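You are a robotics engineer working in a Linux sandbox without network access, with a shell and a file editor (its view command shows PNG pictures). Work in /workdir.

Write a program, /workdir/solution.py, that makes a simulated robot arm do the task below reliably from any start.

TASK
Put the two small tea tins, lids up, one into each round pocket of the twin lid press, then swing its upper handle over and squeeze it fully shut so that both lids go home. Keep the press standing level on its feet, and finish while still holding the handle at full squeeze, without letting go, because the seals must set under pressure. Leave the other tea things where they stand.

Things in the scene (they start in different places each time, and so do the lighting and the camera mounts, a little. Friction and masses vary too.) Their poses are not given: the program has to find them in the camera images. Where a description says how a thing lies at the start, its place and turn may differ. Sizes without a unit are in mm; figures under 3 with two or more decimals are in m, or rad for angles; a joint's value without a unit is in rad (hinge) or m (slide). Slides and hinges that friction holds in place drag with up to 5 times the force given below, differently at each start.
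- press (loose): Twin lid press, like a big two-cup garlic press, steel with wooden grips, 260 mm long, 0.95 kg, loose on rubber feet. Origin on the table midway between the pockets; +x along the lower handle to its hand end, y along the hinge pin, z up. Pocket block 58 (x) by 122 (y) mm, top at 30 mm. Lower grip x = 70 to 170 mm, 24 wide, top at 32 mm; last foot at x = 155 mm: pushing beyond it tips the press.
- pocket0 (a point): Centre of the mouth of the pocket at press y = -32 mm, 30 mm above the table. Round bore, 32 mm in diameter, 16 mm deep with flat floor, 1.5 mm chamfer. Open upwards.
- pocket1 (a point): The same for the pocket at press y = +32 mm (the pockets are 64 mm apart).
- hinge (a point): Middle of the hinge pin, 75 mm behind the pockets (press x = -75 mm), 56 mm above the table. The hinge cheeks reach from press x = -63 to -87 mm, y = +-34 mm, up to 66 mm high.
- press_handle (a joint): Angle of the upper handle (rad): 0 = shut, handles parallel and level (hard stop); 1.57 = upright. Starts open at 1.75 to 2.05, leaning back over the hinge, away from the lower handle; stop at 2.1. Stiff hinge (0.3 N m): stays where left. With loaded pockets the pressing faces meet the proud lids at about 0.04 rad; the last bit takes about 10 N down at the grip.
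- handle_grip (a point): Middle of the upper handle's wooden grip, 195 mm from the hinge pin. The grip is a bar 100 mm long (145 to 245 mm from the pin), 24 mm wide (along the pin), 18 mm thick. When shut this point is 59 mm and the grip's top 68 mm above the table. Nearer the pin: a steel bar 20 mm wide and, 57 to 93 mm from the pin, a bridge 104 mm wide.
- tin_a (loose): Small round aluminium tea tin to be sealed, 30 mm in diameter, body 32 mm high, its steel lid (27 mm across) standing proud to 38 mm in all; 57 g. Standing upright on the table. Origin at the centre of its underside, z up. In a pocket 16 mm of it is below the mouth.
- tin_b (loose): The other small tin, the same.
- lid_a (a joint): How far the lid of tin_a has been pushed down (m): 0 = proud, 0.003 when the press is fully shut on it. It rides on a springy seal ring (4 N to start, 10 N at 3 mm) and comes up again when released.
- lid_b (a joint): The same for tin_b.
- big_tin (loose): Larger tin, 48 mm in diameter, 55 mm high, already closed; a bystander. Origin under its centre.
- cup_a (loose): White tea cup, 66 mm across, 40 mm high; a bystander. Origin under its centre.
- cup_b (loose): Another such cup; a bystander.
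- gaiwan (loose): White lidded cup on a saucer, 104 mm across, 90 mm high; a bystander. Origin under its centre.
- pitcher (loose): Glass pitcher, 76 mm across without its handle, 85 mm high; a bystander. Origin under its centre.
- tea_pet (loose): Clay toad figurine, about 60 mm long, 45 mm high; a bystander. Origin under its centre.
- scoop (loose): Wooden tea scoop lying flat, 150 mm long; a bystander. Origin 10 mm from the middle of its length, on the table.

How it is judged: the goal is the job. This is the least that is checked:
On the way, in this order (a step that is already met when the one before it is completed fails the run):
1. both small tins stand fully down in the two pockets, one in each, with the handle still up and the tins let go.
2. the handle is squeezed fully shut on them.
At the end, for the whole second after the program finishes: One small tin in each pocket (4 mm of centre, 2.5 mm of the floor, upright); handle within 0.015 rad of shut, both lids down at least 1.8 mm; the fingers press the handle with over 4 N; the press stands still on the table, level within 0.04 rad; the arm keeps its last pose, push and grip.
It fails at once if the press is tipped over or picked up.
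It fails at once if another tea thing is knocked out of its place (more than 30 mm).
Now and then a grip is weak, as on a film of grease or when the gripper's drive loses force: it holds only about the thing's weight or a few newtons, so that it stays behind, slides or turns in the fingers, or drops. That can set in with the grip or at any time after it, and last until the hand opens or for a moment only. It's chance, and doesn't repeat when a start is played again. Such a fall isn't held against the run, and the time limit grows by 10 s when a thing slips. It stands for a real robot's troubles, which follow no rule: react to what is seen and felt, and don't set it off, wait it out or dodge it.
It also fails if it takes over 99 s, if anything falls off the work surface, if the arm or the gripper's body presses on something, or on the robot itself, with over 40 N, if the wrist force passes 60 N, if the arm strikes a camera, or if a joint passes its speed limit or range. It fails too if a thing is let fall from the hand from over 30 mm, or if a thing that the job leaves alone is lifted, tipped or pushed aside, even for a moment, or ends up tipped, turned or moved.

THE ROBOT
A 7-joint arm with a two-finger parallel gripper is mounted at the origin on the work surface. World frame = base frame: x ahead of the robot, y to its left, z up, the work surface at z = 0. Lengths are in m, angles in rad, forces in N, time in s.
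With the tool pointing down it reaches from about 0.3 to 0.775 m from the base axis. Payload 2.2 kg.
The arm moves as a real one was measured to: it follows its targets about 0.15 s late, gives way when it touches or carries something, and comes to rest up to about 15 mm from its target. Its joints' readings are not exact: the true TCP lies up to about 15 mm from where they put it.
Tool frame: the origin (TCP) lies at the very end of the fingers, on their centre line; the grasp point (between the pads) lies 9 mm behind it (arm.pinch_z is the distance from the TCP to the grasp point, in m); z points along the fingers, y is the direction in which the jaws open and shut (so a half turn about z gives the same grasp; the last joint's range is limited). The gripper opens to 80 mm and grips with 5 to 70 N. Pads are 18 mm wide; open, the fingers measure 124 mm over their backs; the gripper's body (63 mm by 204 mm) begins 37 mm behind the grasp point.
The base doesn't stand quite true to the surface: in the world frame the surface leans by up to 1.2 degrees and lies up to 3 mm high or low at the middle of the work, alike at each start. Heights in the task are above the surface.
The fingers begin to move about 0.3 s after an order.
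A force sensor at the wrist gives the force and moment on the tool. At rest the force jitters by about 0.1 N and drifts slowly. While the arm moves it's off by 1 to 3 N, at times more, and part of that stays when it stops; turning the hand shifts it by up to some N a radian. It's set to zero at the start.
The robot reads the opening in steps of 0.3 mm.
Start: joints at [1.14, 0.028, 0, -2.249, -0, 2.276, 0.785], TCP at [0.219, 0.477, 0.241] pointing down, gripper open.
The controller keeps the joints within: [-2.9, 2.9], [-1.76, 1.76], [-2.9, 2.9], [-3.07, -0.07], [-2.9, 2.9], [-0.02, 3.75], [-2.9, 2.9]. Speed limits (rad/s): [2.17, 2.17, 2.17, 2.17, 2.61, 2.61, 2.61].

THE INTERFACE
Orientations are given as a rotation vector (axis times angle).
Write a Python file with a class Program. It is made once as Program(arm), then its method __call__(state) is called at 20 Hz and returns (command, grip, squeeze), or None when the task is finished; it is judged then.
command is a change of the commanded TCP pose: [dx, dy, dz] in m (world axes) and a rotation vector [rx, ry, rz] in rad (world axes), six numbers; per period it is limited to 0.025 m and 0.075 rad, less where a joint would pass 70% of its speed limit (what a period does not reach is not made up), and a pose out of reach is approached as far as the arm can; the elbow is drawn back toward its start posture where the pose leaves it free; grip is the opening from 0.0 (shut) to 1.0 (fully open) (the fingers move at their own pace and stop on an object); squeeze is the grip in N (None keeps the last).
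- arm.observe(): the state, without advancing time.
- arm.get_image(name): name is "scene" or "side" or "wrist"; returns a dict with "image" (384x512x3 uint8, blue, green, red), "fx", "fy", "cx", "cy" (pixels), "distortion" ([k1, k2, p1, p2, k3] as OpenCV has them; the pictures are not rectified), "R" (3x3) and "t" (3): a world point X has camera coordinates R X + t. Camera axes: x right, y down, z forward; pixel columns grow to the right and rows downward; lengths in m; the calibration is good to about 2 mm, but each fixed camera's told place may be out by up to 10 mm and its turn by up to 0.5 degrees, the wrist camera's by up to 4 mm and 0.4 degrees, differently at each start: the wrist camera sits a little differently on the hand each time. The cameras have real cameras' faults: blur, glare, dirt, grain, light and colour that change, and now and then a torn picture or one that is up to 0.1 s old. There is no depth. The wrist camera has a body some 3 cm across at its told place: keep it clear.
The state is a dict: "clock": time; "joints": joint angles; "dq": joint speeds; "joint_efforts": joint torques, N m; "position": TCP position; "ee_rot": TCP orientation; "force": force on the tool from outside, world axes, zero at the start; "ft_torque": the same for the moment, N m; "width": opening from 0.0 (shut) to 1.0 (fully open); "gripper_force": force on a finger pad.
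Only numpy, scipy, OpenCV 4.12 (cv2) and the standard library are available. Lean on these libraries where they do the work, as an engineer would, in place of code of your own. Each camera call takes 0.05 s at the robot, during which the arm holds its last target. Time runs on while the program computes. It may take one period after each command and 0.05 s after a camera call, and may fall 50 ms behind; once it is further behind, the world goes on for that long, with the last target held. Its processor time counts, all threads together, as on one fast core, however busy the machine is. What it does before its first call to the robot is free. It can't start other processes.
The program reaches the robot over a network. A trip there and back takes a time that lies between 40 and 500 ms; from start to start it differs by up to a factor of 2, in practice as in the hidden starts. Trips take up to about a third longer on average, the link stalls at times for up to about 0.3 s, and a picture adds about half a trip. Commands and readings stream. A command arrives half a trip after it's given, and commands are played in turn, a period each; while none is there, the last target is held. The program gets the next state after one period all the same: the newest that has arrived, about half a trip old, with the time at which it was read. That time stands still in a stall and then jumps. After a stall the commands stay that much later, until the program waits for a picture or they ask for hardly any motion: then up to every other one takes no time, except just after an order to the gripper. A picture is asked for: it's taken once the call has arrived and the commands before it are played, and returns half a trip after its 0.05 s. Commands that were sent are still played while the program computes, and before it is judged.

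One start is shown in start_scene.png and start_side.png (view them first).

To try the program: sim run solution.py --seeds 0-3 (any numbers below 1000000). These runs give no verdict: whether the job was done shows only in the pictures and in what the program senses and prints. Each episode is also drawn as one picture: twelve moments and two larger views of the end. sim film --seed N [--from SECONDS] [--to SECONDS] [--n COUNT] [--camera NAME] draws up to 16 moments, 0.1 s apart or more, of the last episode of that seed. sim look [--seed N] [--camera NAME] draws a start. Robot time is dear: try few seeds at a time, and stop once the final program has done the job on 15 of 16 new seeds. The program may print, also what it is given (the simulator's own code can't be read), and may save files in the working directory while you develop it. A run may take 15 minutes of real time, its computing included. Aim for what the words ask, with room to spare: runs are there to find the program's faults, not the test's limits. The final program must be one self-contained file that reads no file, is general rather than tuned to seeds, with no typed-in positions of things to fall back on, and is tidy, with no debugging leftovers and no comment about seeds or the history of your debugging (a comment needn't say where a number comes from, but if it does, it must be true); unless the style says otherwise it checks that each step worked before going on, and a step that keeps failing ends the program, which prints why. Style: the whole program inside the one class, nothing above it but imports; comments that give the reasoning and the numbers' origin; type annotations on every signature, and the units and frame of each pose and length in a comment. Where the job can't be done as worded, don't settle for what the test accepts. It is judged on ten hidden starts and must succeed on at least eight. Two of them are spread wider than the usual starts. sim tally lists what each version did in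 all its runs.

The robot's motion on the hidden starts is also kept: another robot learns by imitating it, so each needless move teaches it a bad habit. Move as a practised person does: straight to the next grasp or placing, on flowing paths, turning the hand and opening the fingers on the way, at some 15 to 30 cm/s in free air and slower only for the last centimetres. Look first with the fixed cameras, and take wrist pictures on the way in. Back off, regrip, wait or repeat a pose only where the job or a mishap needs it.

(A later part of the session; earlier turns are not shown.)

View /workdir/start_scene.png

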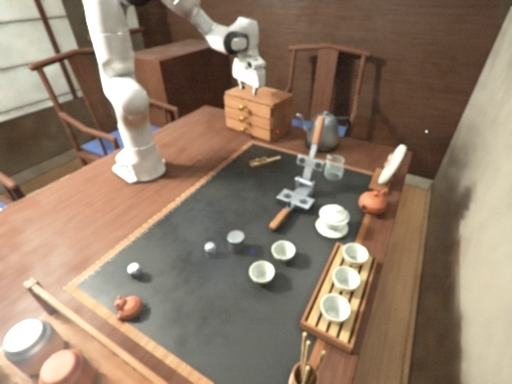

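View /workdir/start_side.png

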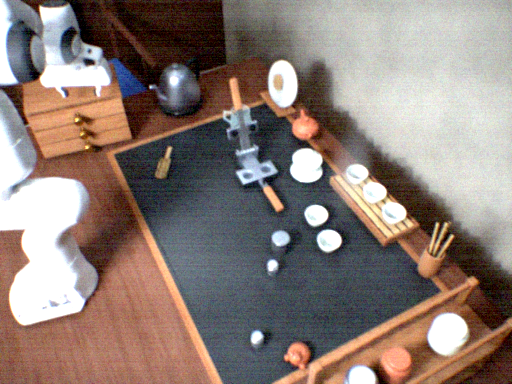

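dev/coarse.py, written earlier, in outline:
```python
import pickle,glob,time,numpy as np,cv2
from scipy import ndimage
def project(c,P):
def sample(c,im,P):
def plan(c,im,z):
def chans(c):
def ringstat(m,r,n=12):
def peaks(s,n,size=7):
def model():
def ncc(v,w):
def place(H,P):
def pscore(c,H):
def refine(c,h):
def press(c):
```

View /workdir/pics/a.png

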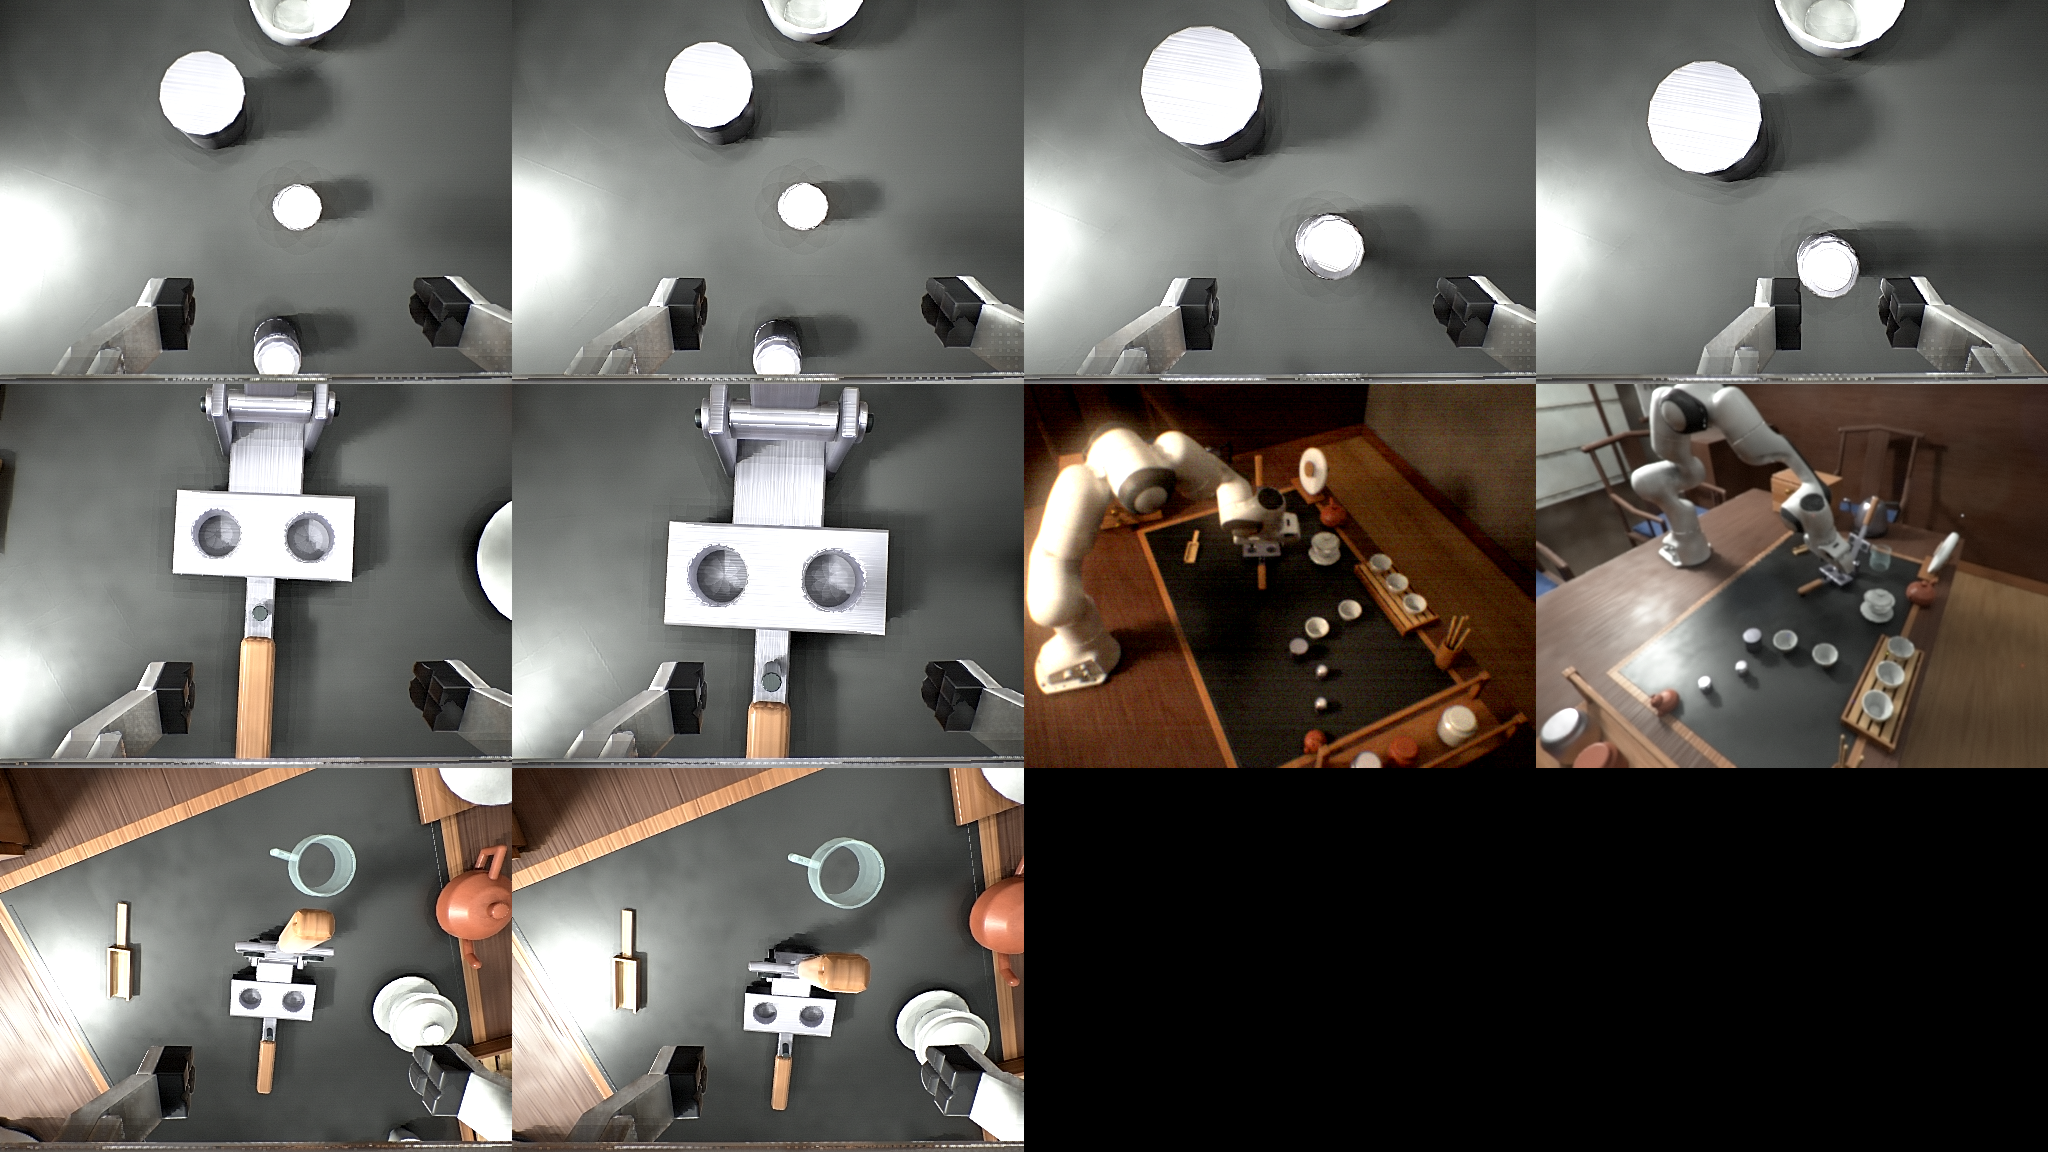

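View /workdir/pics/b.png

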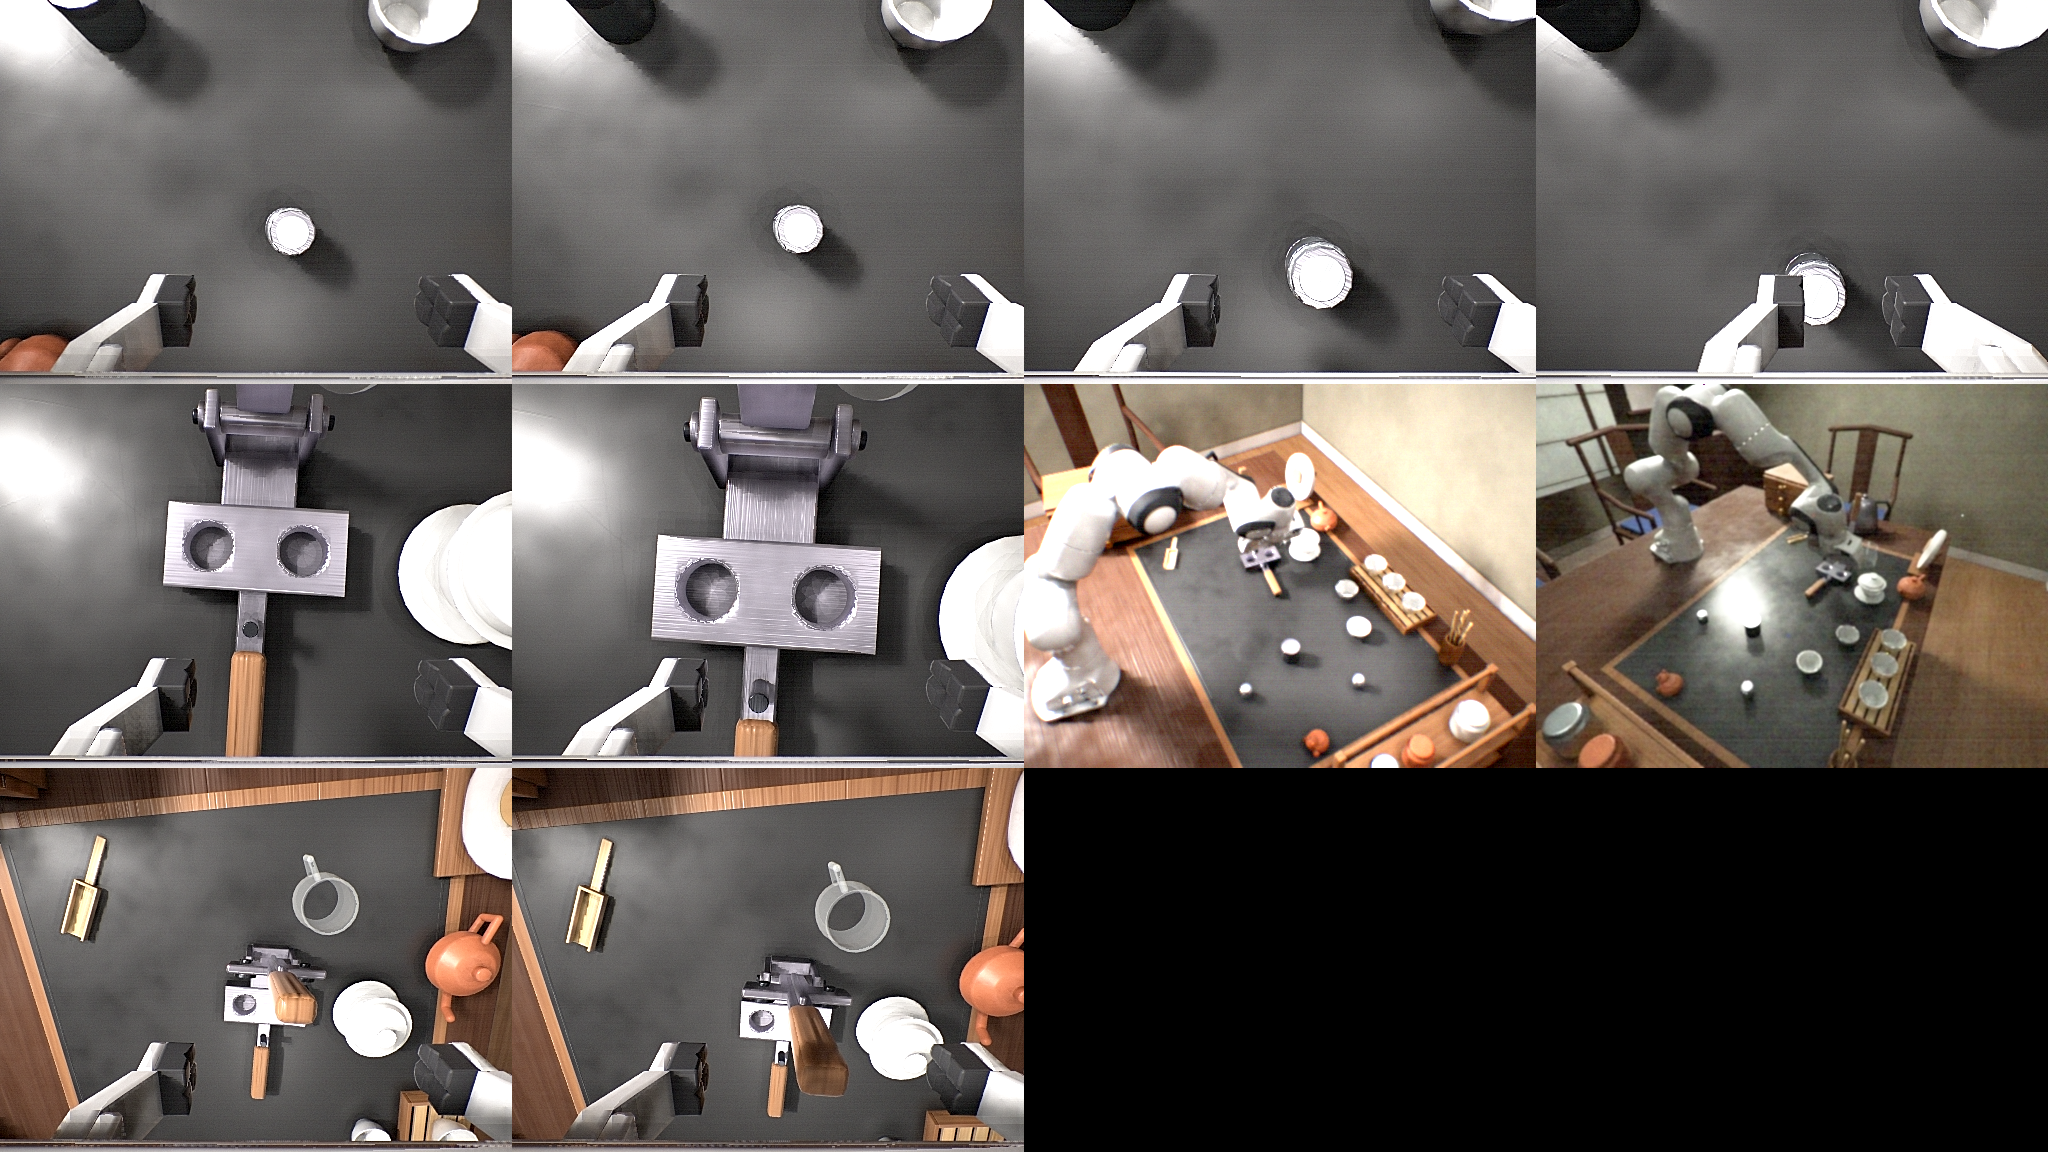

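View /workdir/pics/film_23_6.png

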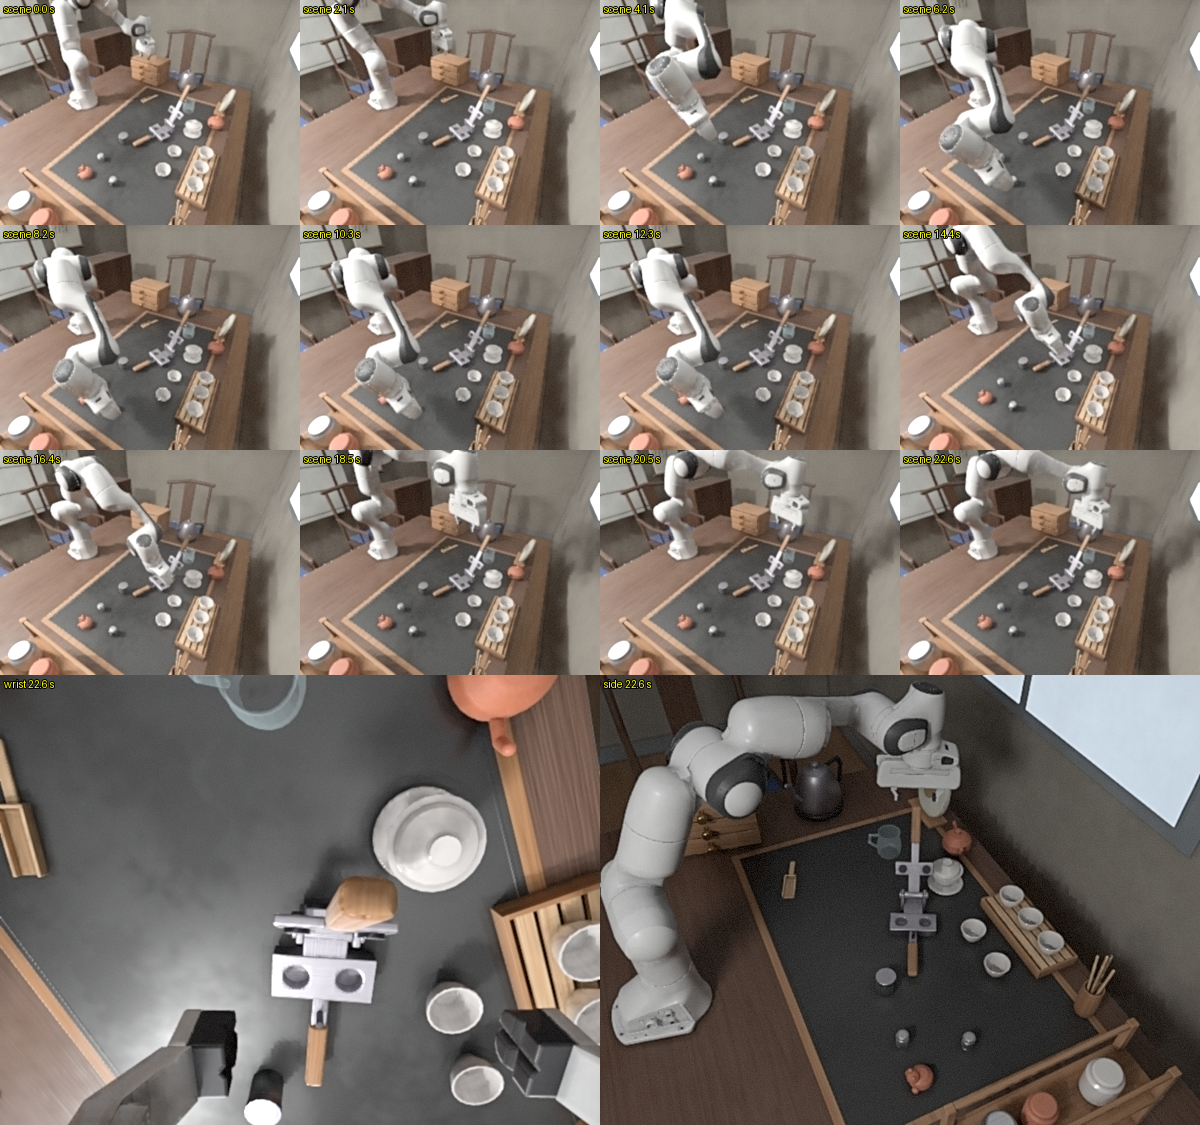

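```bash
cd /workdir; python3 - <<'E'
import pickle,glob,numpy as np,cv2
ims=[pickle.load(open(f,'rb'))['wrist']['image'][250:384,40:512] for f in sorted(glob.glob('data/snap*'))]
cv2.imwrite('pics/a.png',np.vstack([np.hstack(ims[i:i+4]) for i in range(0,20,4)]))
rows=[]
for f in sorted(glob.glob('data/ex_*')):
    log,pics,info=pickle.load(open(f,'rb'))
    rows.append(cv2.resize(pics[4]['image'][190:384,100:512],None,fx=2.4,fy=2.4,interpolation=cv2.INTER_CUBIC))
    rows.append(cv2.resize(pics[5]['image'][190:384,100:512],None,fx=2.4,fy=2.4,interpolation=cv2.INTER_CUBIC))
cv2.imwrite('pics/b.png',np.vstack([np.hstack(rows[i:i+2]) for i in range(0,6,2)]))
E
```

View /workdir/pics/a.png

View /workdir/pics/b.png

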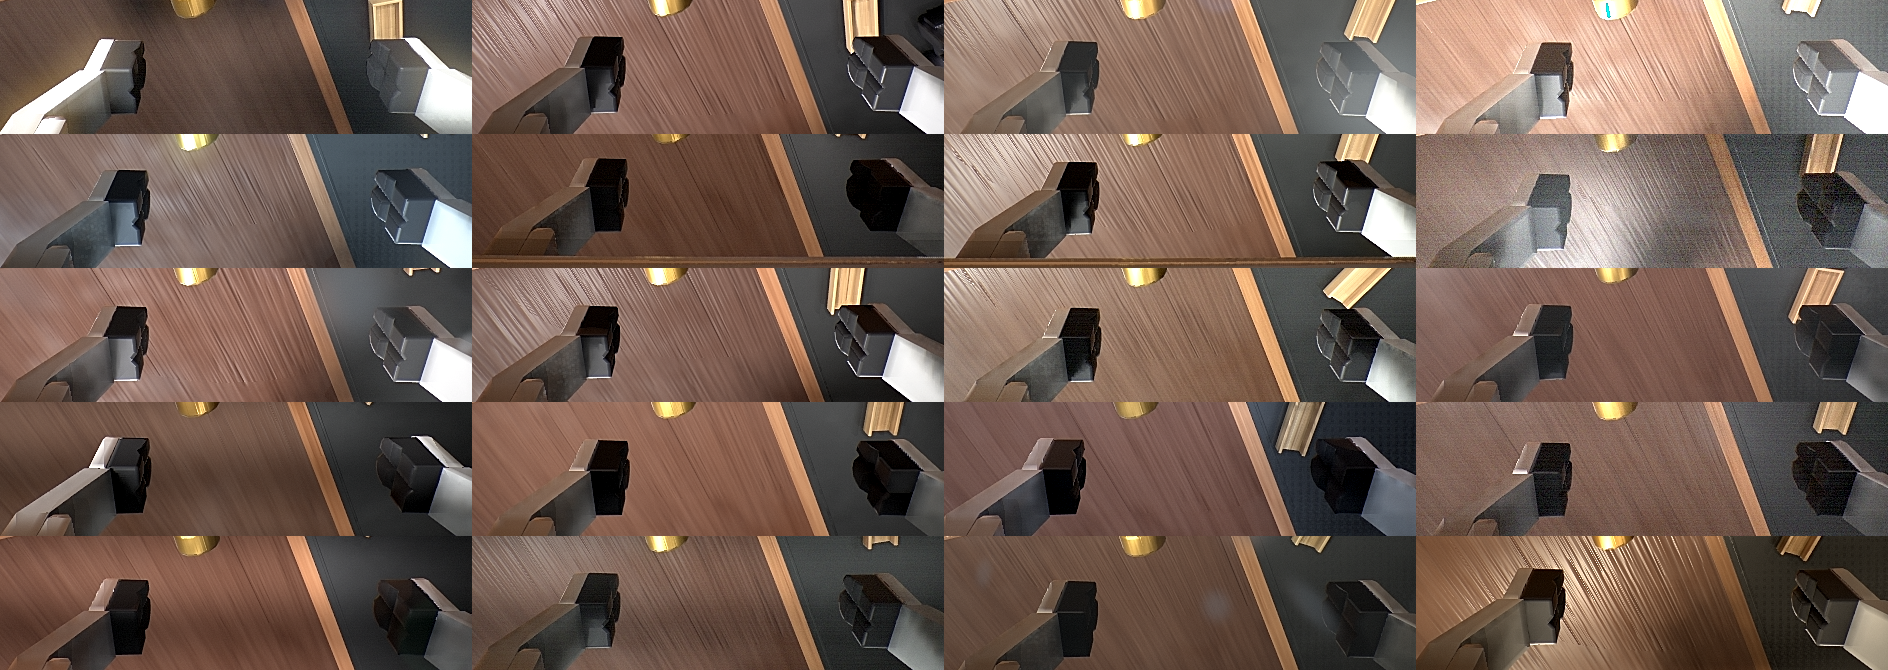

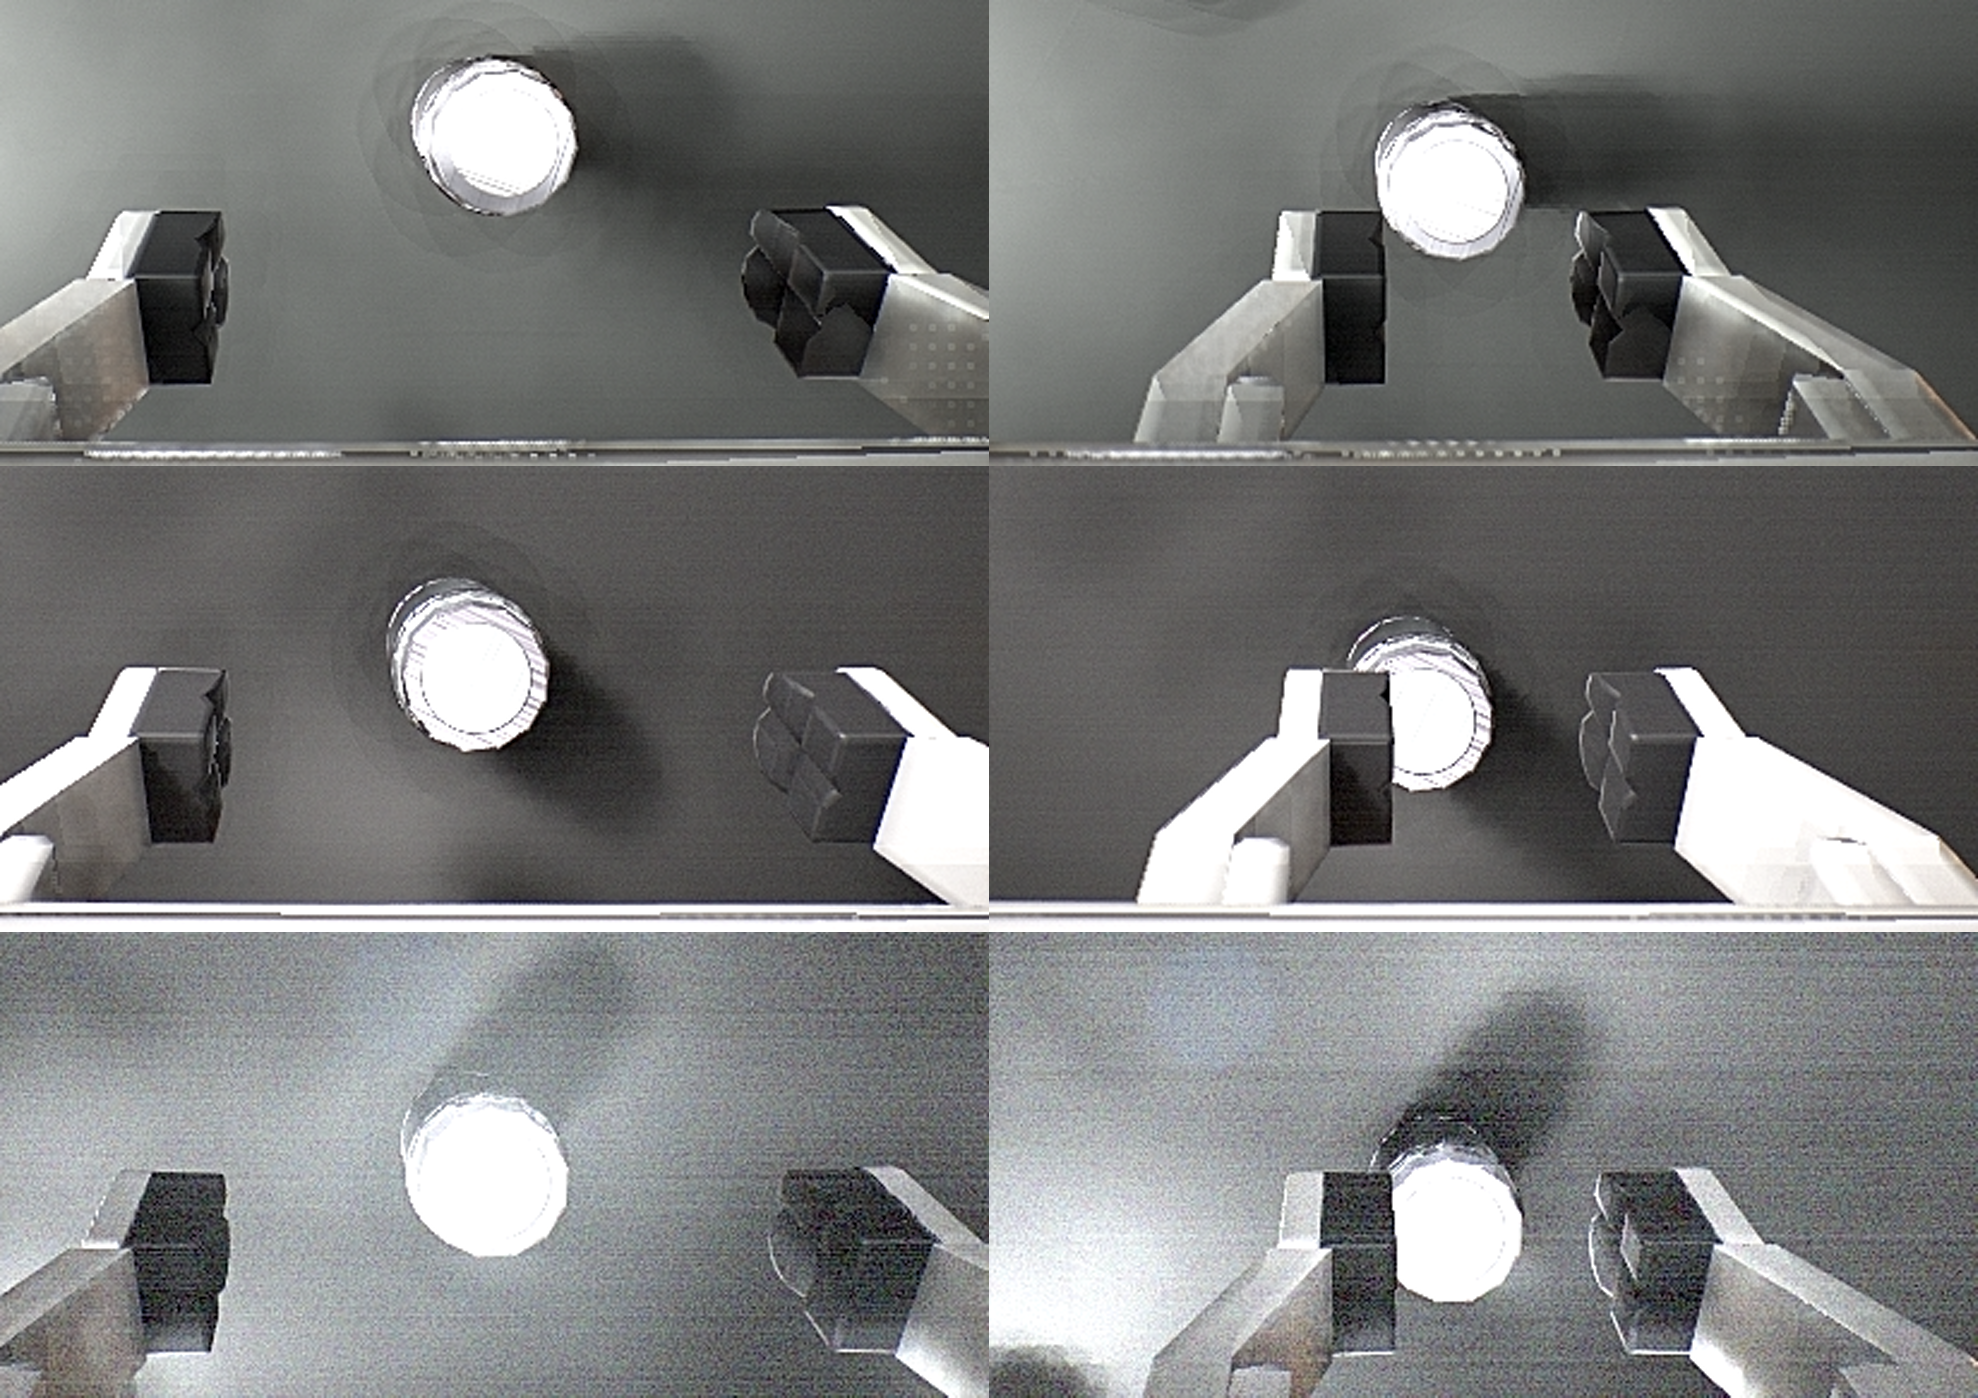

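```bash
cd /workdir; cat > dev/pad.py <<'E'
import pickle,glob,sys,numpy as np,cv2
sys.path.insert(0,'dev'); from coarse import project
from scipy.spatial.transform import Rotation as Ro
from scipy.optimize import least_squares
np.set_printoptions(precision=2,suppress=True,linewidth=200)
log,pics,info=pickle.load(open('data/ex_4306.pkl','rb'))
c=pics[4]; s=c['state']; Re=Ro.from_rotvec(s['ee_rot']).as_matrix()
ct=dict(c,R=c['R']@Re,t=c['R']@s['position']+c['t']); print(-ct['R'].T@ct['t']*1000, ct['R'])
obs={80:[(158,211),(134,277),(150,382),(826,208),(890,273),(860,376)],29.9:[(328,211),(326,279),(338,382),(657,210),(693,275),(673,377)]}
def res(p):
    a,h,y0,y1=p[3:]; r=[]
    for w,o in obs.items():
        P=np.array([[(a,sg*(w/2+y0),0),(a,sg*(w/2+y1),-h),(-a,sg*(w/2+y1),-h)] for sg in(-1,1)]).reshape(-1,3)+p[:3]
        r.append(project(ct,P/1000)-((np.array(o)+.5)/2.4-.5+[100,190]))
    return np.ravel(r)
f=least_squares(res,[0,0,0,9,18,8,8]); print(f.x,f.fun)
# rack
d=[pickle.load(open(f,'rb')) for f in sorted(glob.glob('data/snap*'))][2]
cv2.imwrite('pics/a.png',np.hstack([cv2.resize(d[n]['image'],None,fx=2,fy=2,interpolation=cv2.INTER_CUBIC) for n in('side','scene')]))
for f in sorted(glob.glob('data/ex_*')):
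    log,pics,info=pickle.load(open(f,'rb'))
    for c in pics[2:5]:
        im=c['image'].min(2)>225; n,l,st,ce=cv2.connectedComponentsWithStats(cv2.morphologyEx(im.astype('u1'),cv2.MORPH_CLOSE,np.ones((3,3))))
        k=np.argmin(np.linalg.norm(ce[1:]-[290,235],axis=1)+1e3*(st[1:,4]<500))+1
        ray=c['R'].T@[(ce[k,0]-c['cx'])/c['fx'],(ce[k,1]-c['cy'])/c['fy'],1]; o=-c['R'].T@c['t']
        print((o+ray*(0.038-o[2])/ray[2])*1000,o*1000,info[1][0], c['state']['position']*1000)
E
python3 dev/pad.py
```

View /workdir/pics/a.png

```text
[ 75.02 -18.73 -92.16] [[-0.    1.    0.  ]
 [-0.94 -0.   -0.34]
 [-0.34 -0.    0.94]]
[ 1.82  0.64  0.06  8.61 14.48  8.81  8.18] [-0.15 -0.47  0.12 -0.14 -0.78 -1.13  0.65  0.19 -0.5   0.91 -0.87  0.97  0.88 -0.19  2.03 -0.57 -2.18 -0.75  0.09 -0.23  0.35  0.48  0.37  0.85]
[ 545.59 -319.7    38.  ] [ 523.9  -304.12  235.23] [ 0.54 -0.32] [ 525.28 -345.96  119.92]
[ 545.5  -320.27   38.  ] [ 524.58 -308.    229.23] [ 0.54 -0.32] [ 528.81 -349.16  116.09]
[ 547.43 -318.64   38.  ] [ 530.92 -291.1   180.91] [ 0.54 -0.32] [ 535.21 -332.03   67.87]
[ 611.63 -370.82   38.  ] [ 590.75 -348.43  234.72] [ 0.61 -0.36] [ 604.21 -387.68  119.49]
[ 611.67 -370.85   38.  ] [ 591.84 -350.94  230.52] [ 0.61 -0.36] [ 606.48 -389.76  117.38]
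[ 613.   -371.84   38.  ] [ 596.14 -334.92  182.15] [ 0.61 -0.36] [ 610.68 -373.55   69.21]
[ 569.45 -395.21   38.  ] [ 558.29 -360.44  235.71] [ 0.57 -0.38] [ 557.03 -402.11  120.78]
[ 569.45 -395.21   38.  ] [ 559.28 -363.83  229.98] [ 0.57 -0.38] [ 560.15 -405.42  117.07]
[ 570.49 -395.98   38.  ] [ 567.22 -347.85  182.66] [ 0.57 -0.38] [ 568.06 -389.19   69.74]
```

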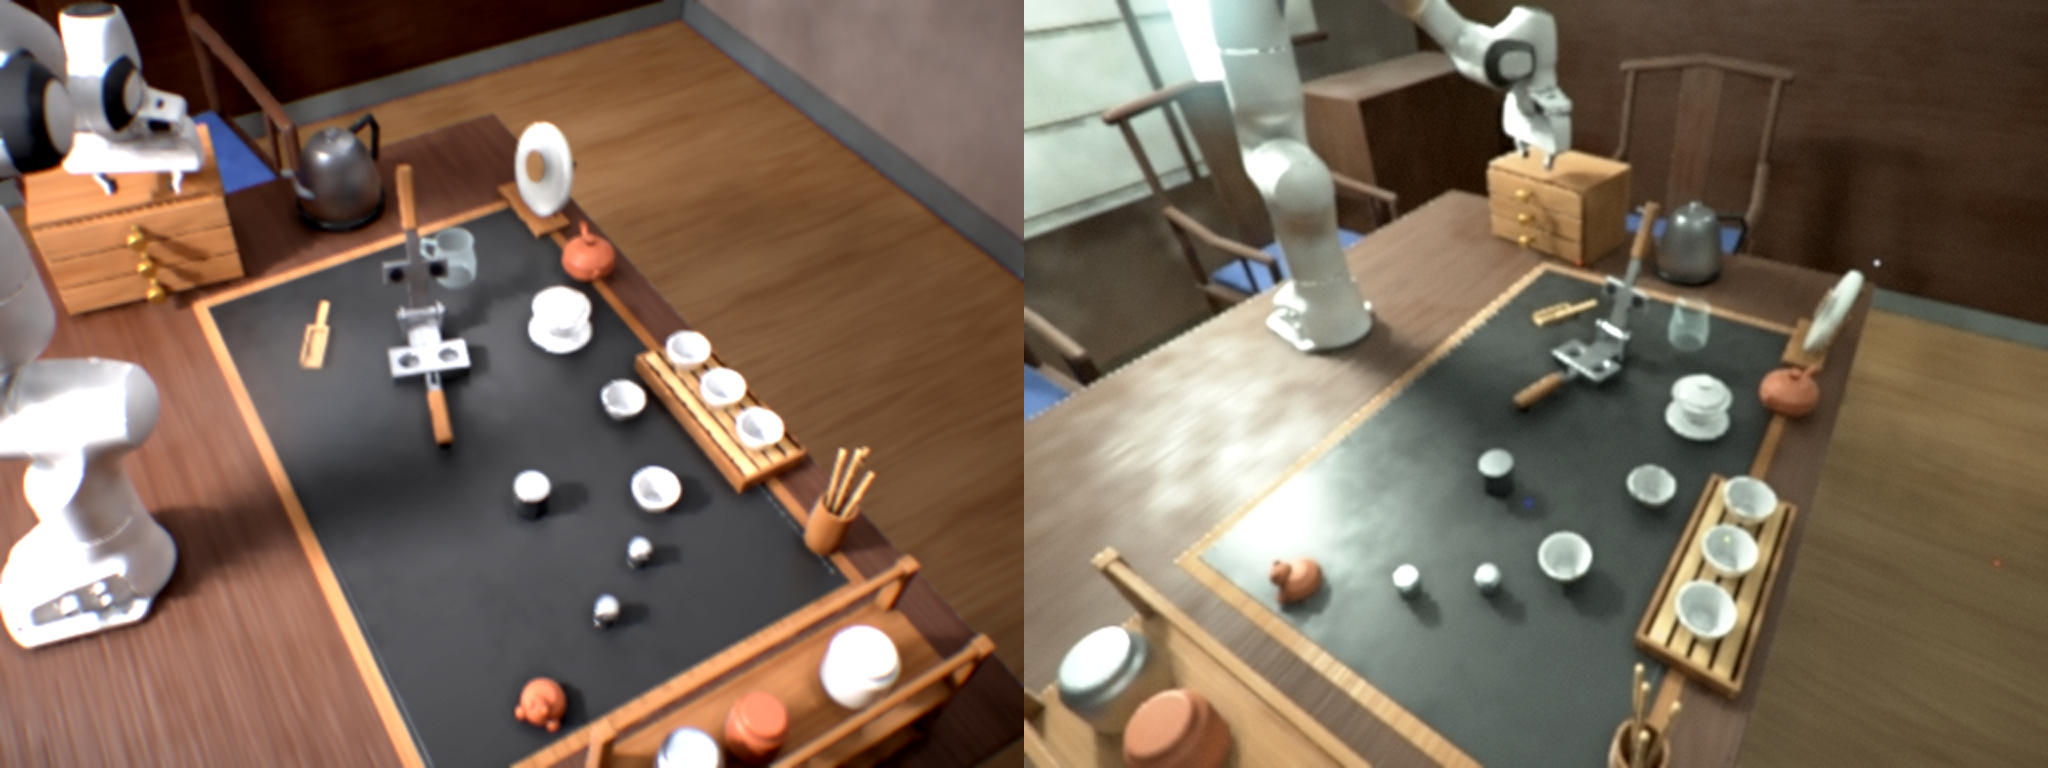

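```bash
cd /workdir; python3 - <<'E'
import pickle,glob,numpy as np,cv2
np.set_printoptions(precision=3,suppress=True)
d=[pickle.load(open(f,'rb')) for f in sorted(glob.glob('data/snap*'))][2]
def P(c): return np.array([[c['fx'],0,c['cx']],[0,c['fy'],c['cy']],[0,0,1]])@np.c_[c['R'],c['t']]
def tri(a,b):
    X=cv2.triangulatePoints(P(d['side']),P(d['scene']),np.array(a,float)[:,None]/2,(np.array(b,float)-[1024,0])[:,None]/2); print(X[:3,0]/X[3,0])
tri((600,727),(1105,555)); tri((335,132),(1697,205)); tri((207,128),(1567,150));tri((230,205),(1590,182)); tri((548,124),(1857,272)); tri((562,297),(1708,382)); tri((404,170),(1652,206)); tri((456,238),(1690,305)); tri((541,695),(1297,575))
c=d['side']
for z in(.2,.25,.3):
  for u,v in((910,563),(600,727)):
    ray=c['R'].T@[(u/2-c['cx'])/c['fx'],(v/2-c['cy'])/c['fy'],1]; o=-c['R'].T@c['t']; print(o+ray*(z-o[2])/ray[2])
E
```

```text
[ 0.403 -0.564  0.239]
[0.567 0.586 0.176]
[0.329 0.456 0.32 ]
[0.343 0.457 0.199]
[0.915 0.434 0.181]
[0.763 0.111 0.094]
[0.574 0.287 0.287]
[0.666 0.301 0.109]
[ 0.42  -0.436  0.037]
[ 0.837 -0.553  0.2  ]
[ 0.415 -0.551  0.2  ]
[ 0.801 -0.568  0.25 ]
[ 0.4   -0.566  0.25 ]
[ 0.764 -0.583  0.3  ]
[ 0.385 -0.581  0.3  ]
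```

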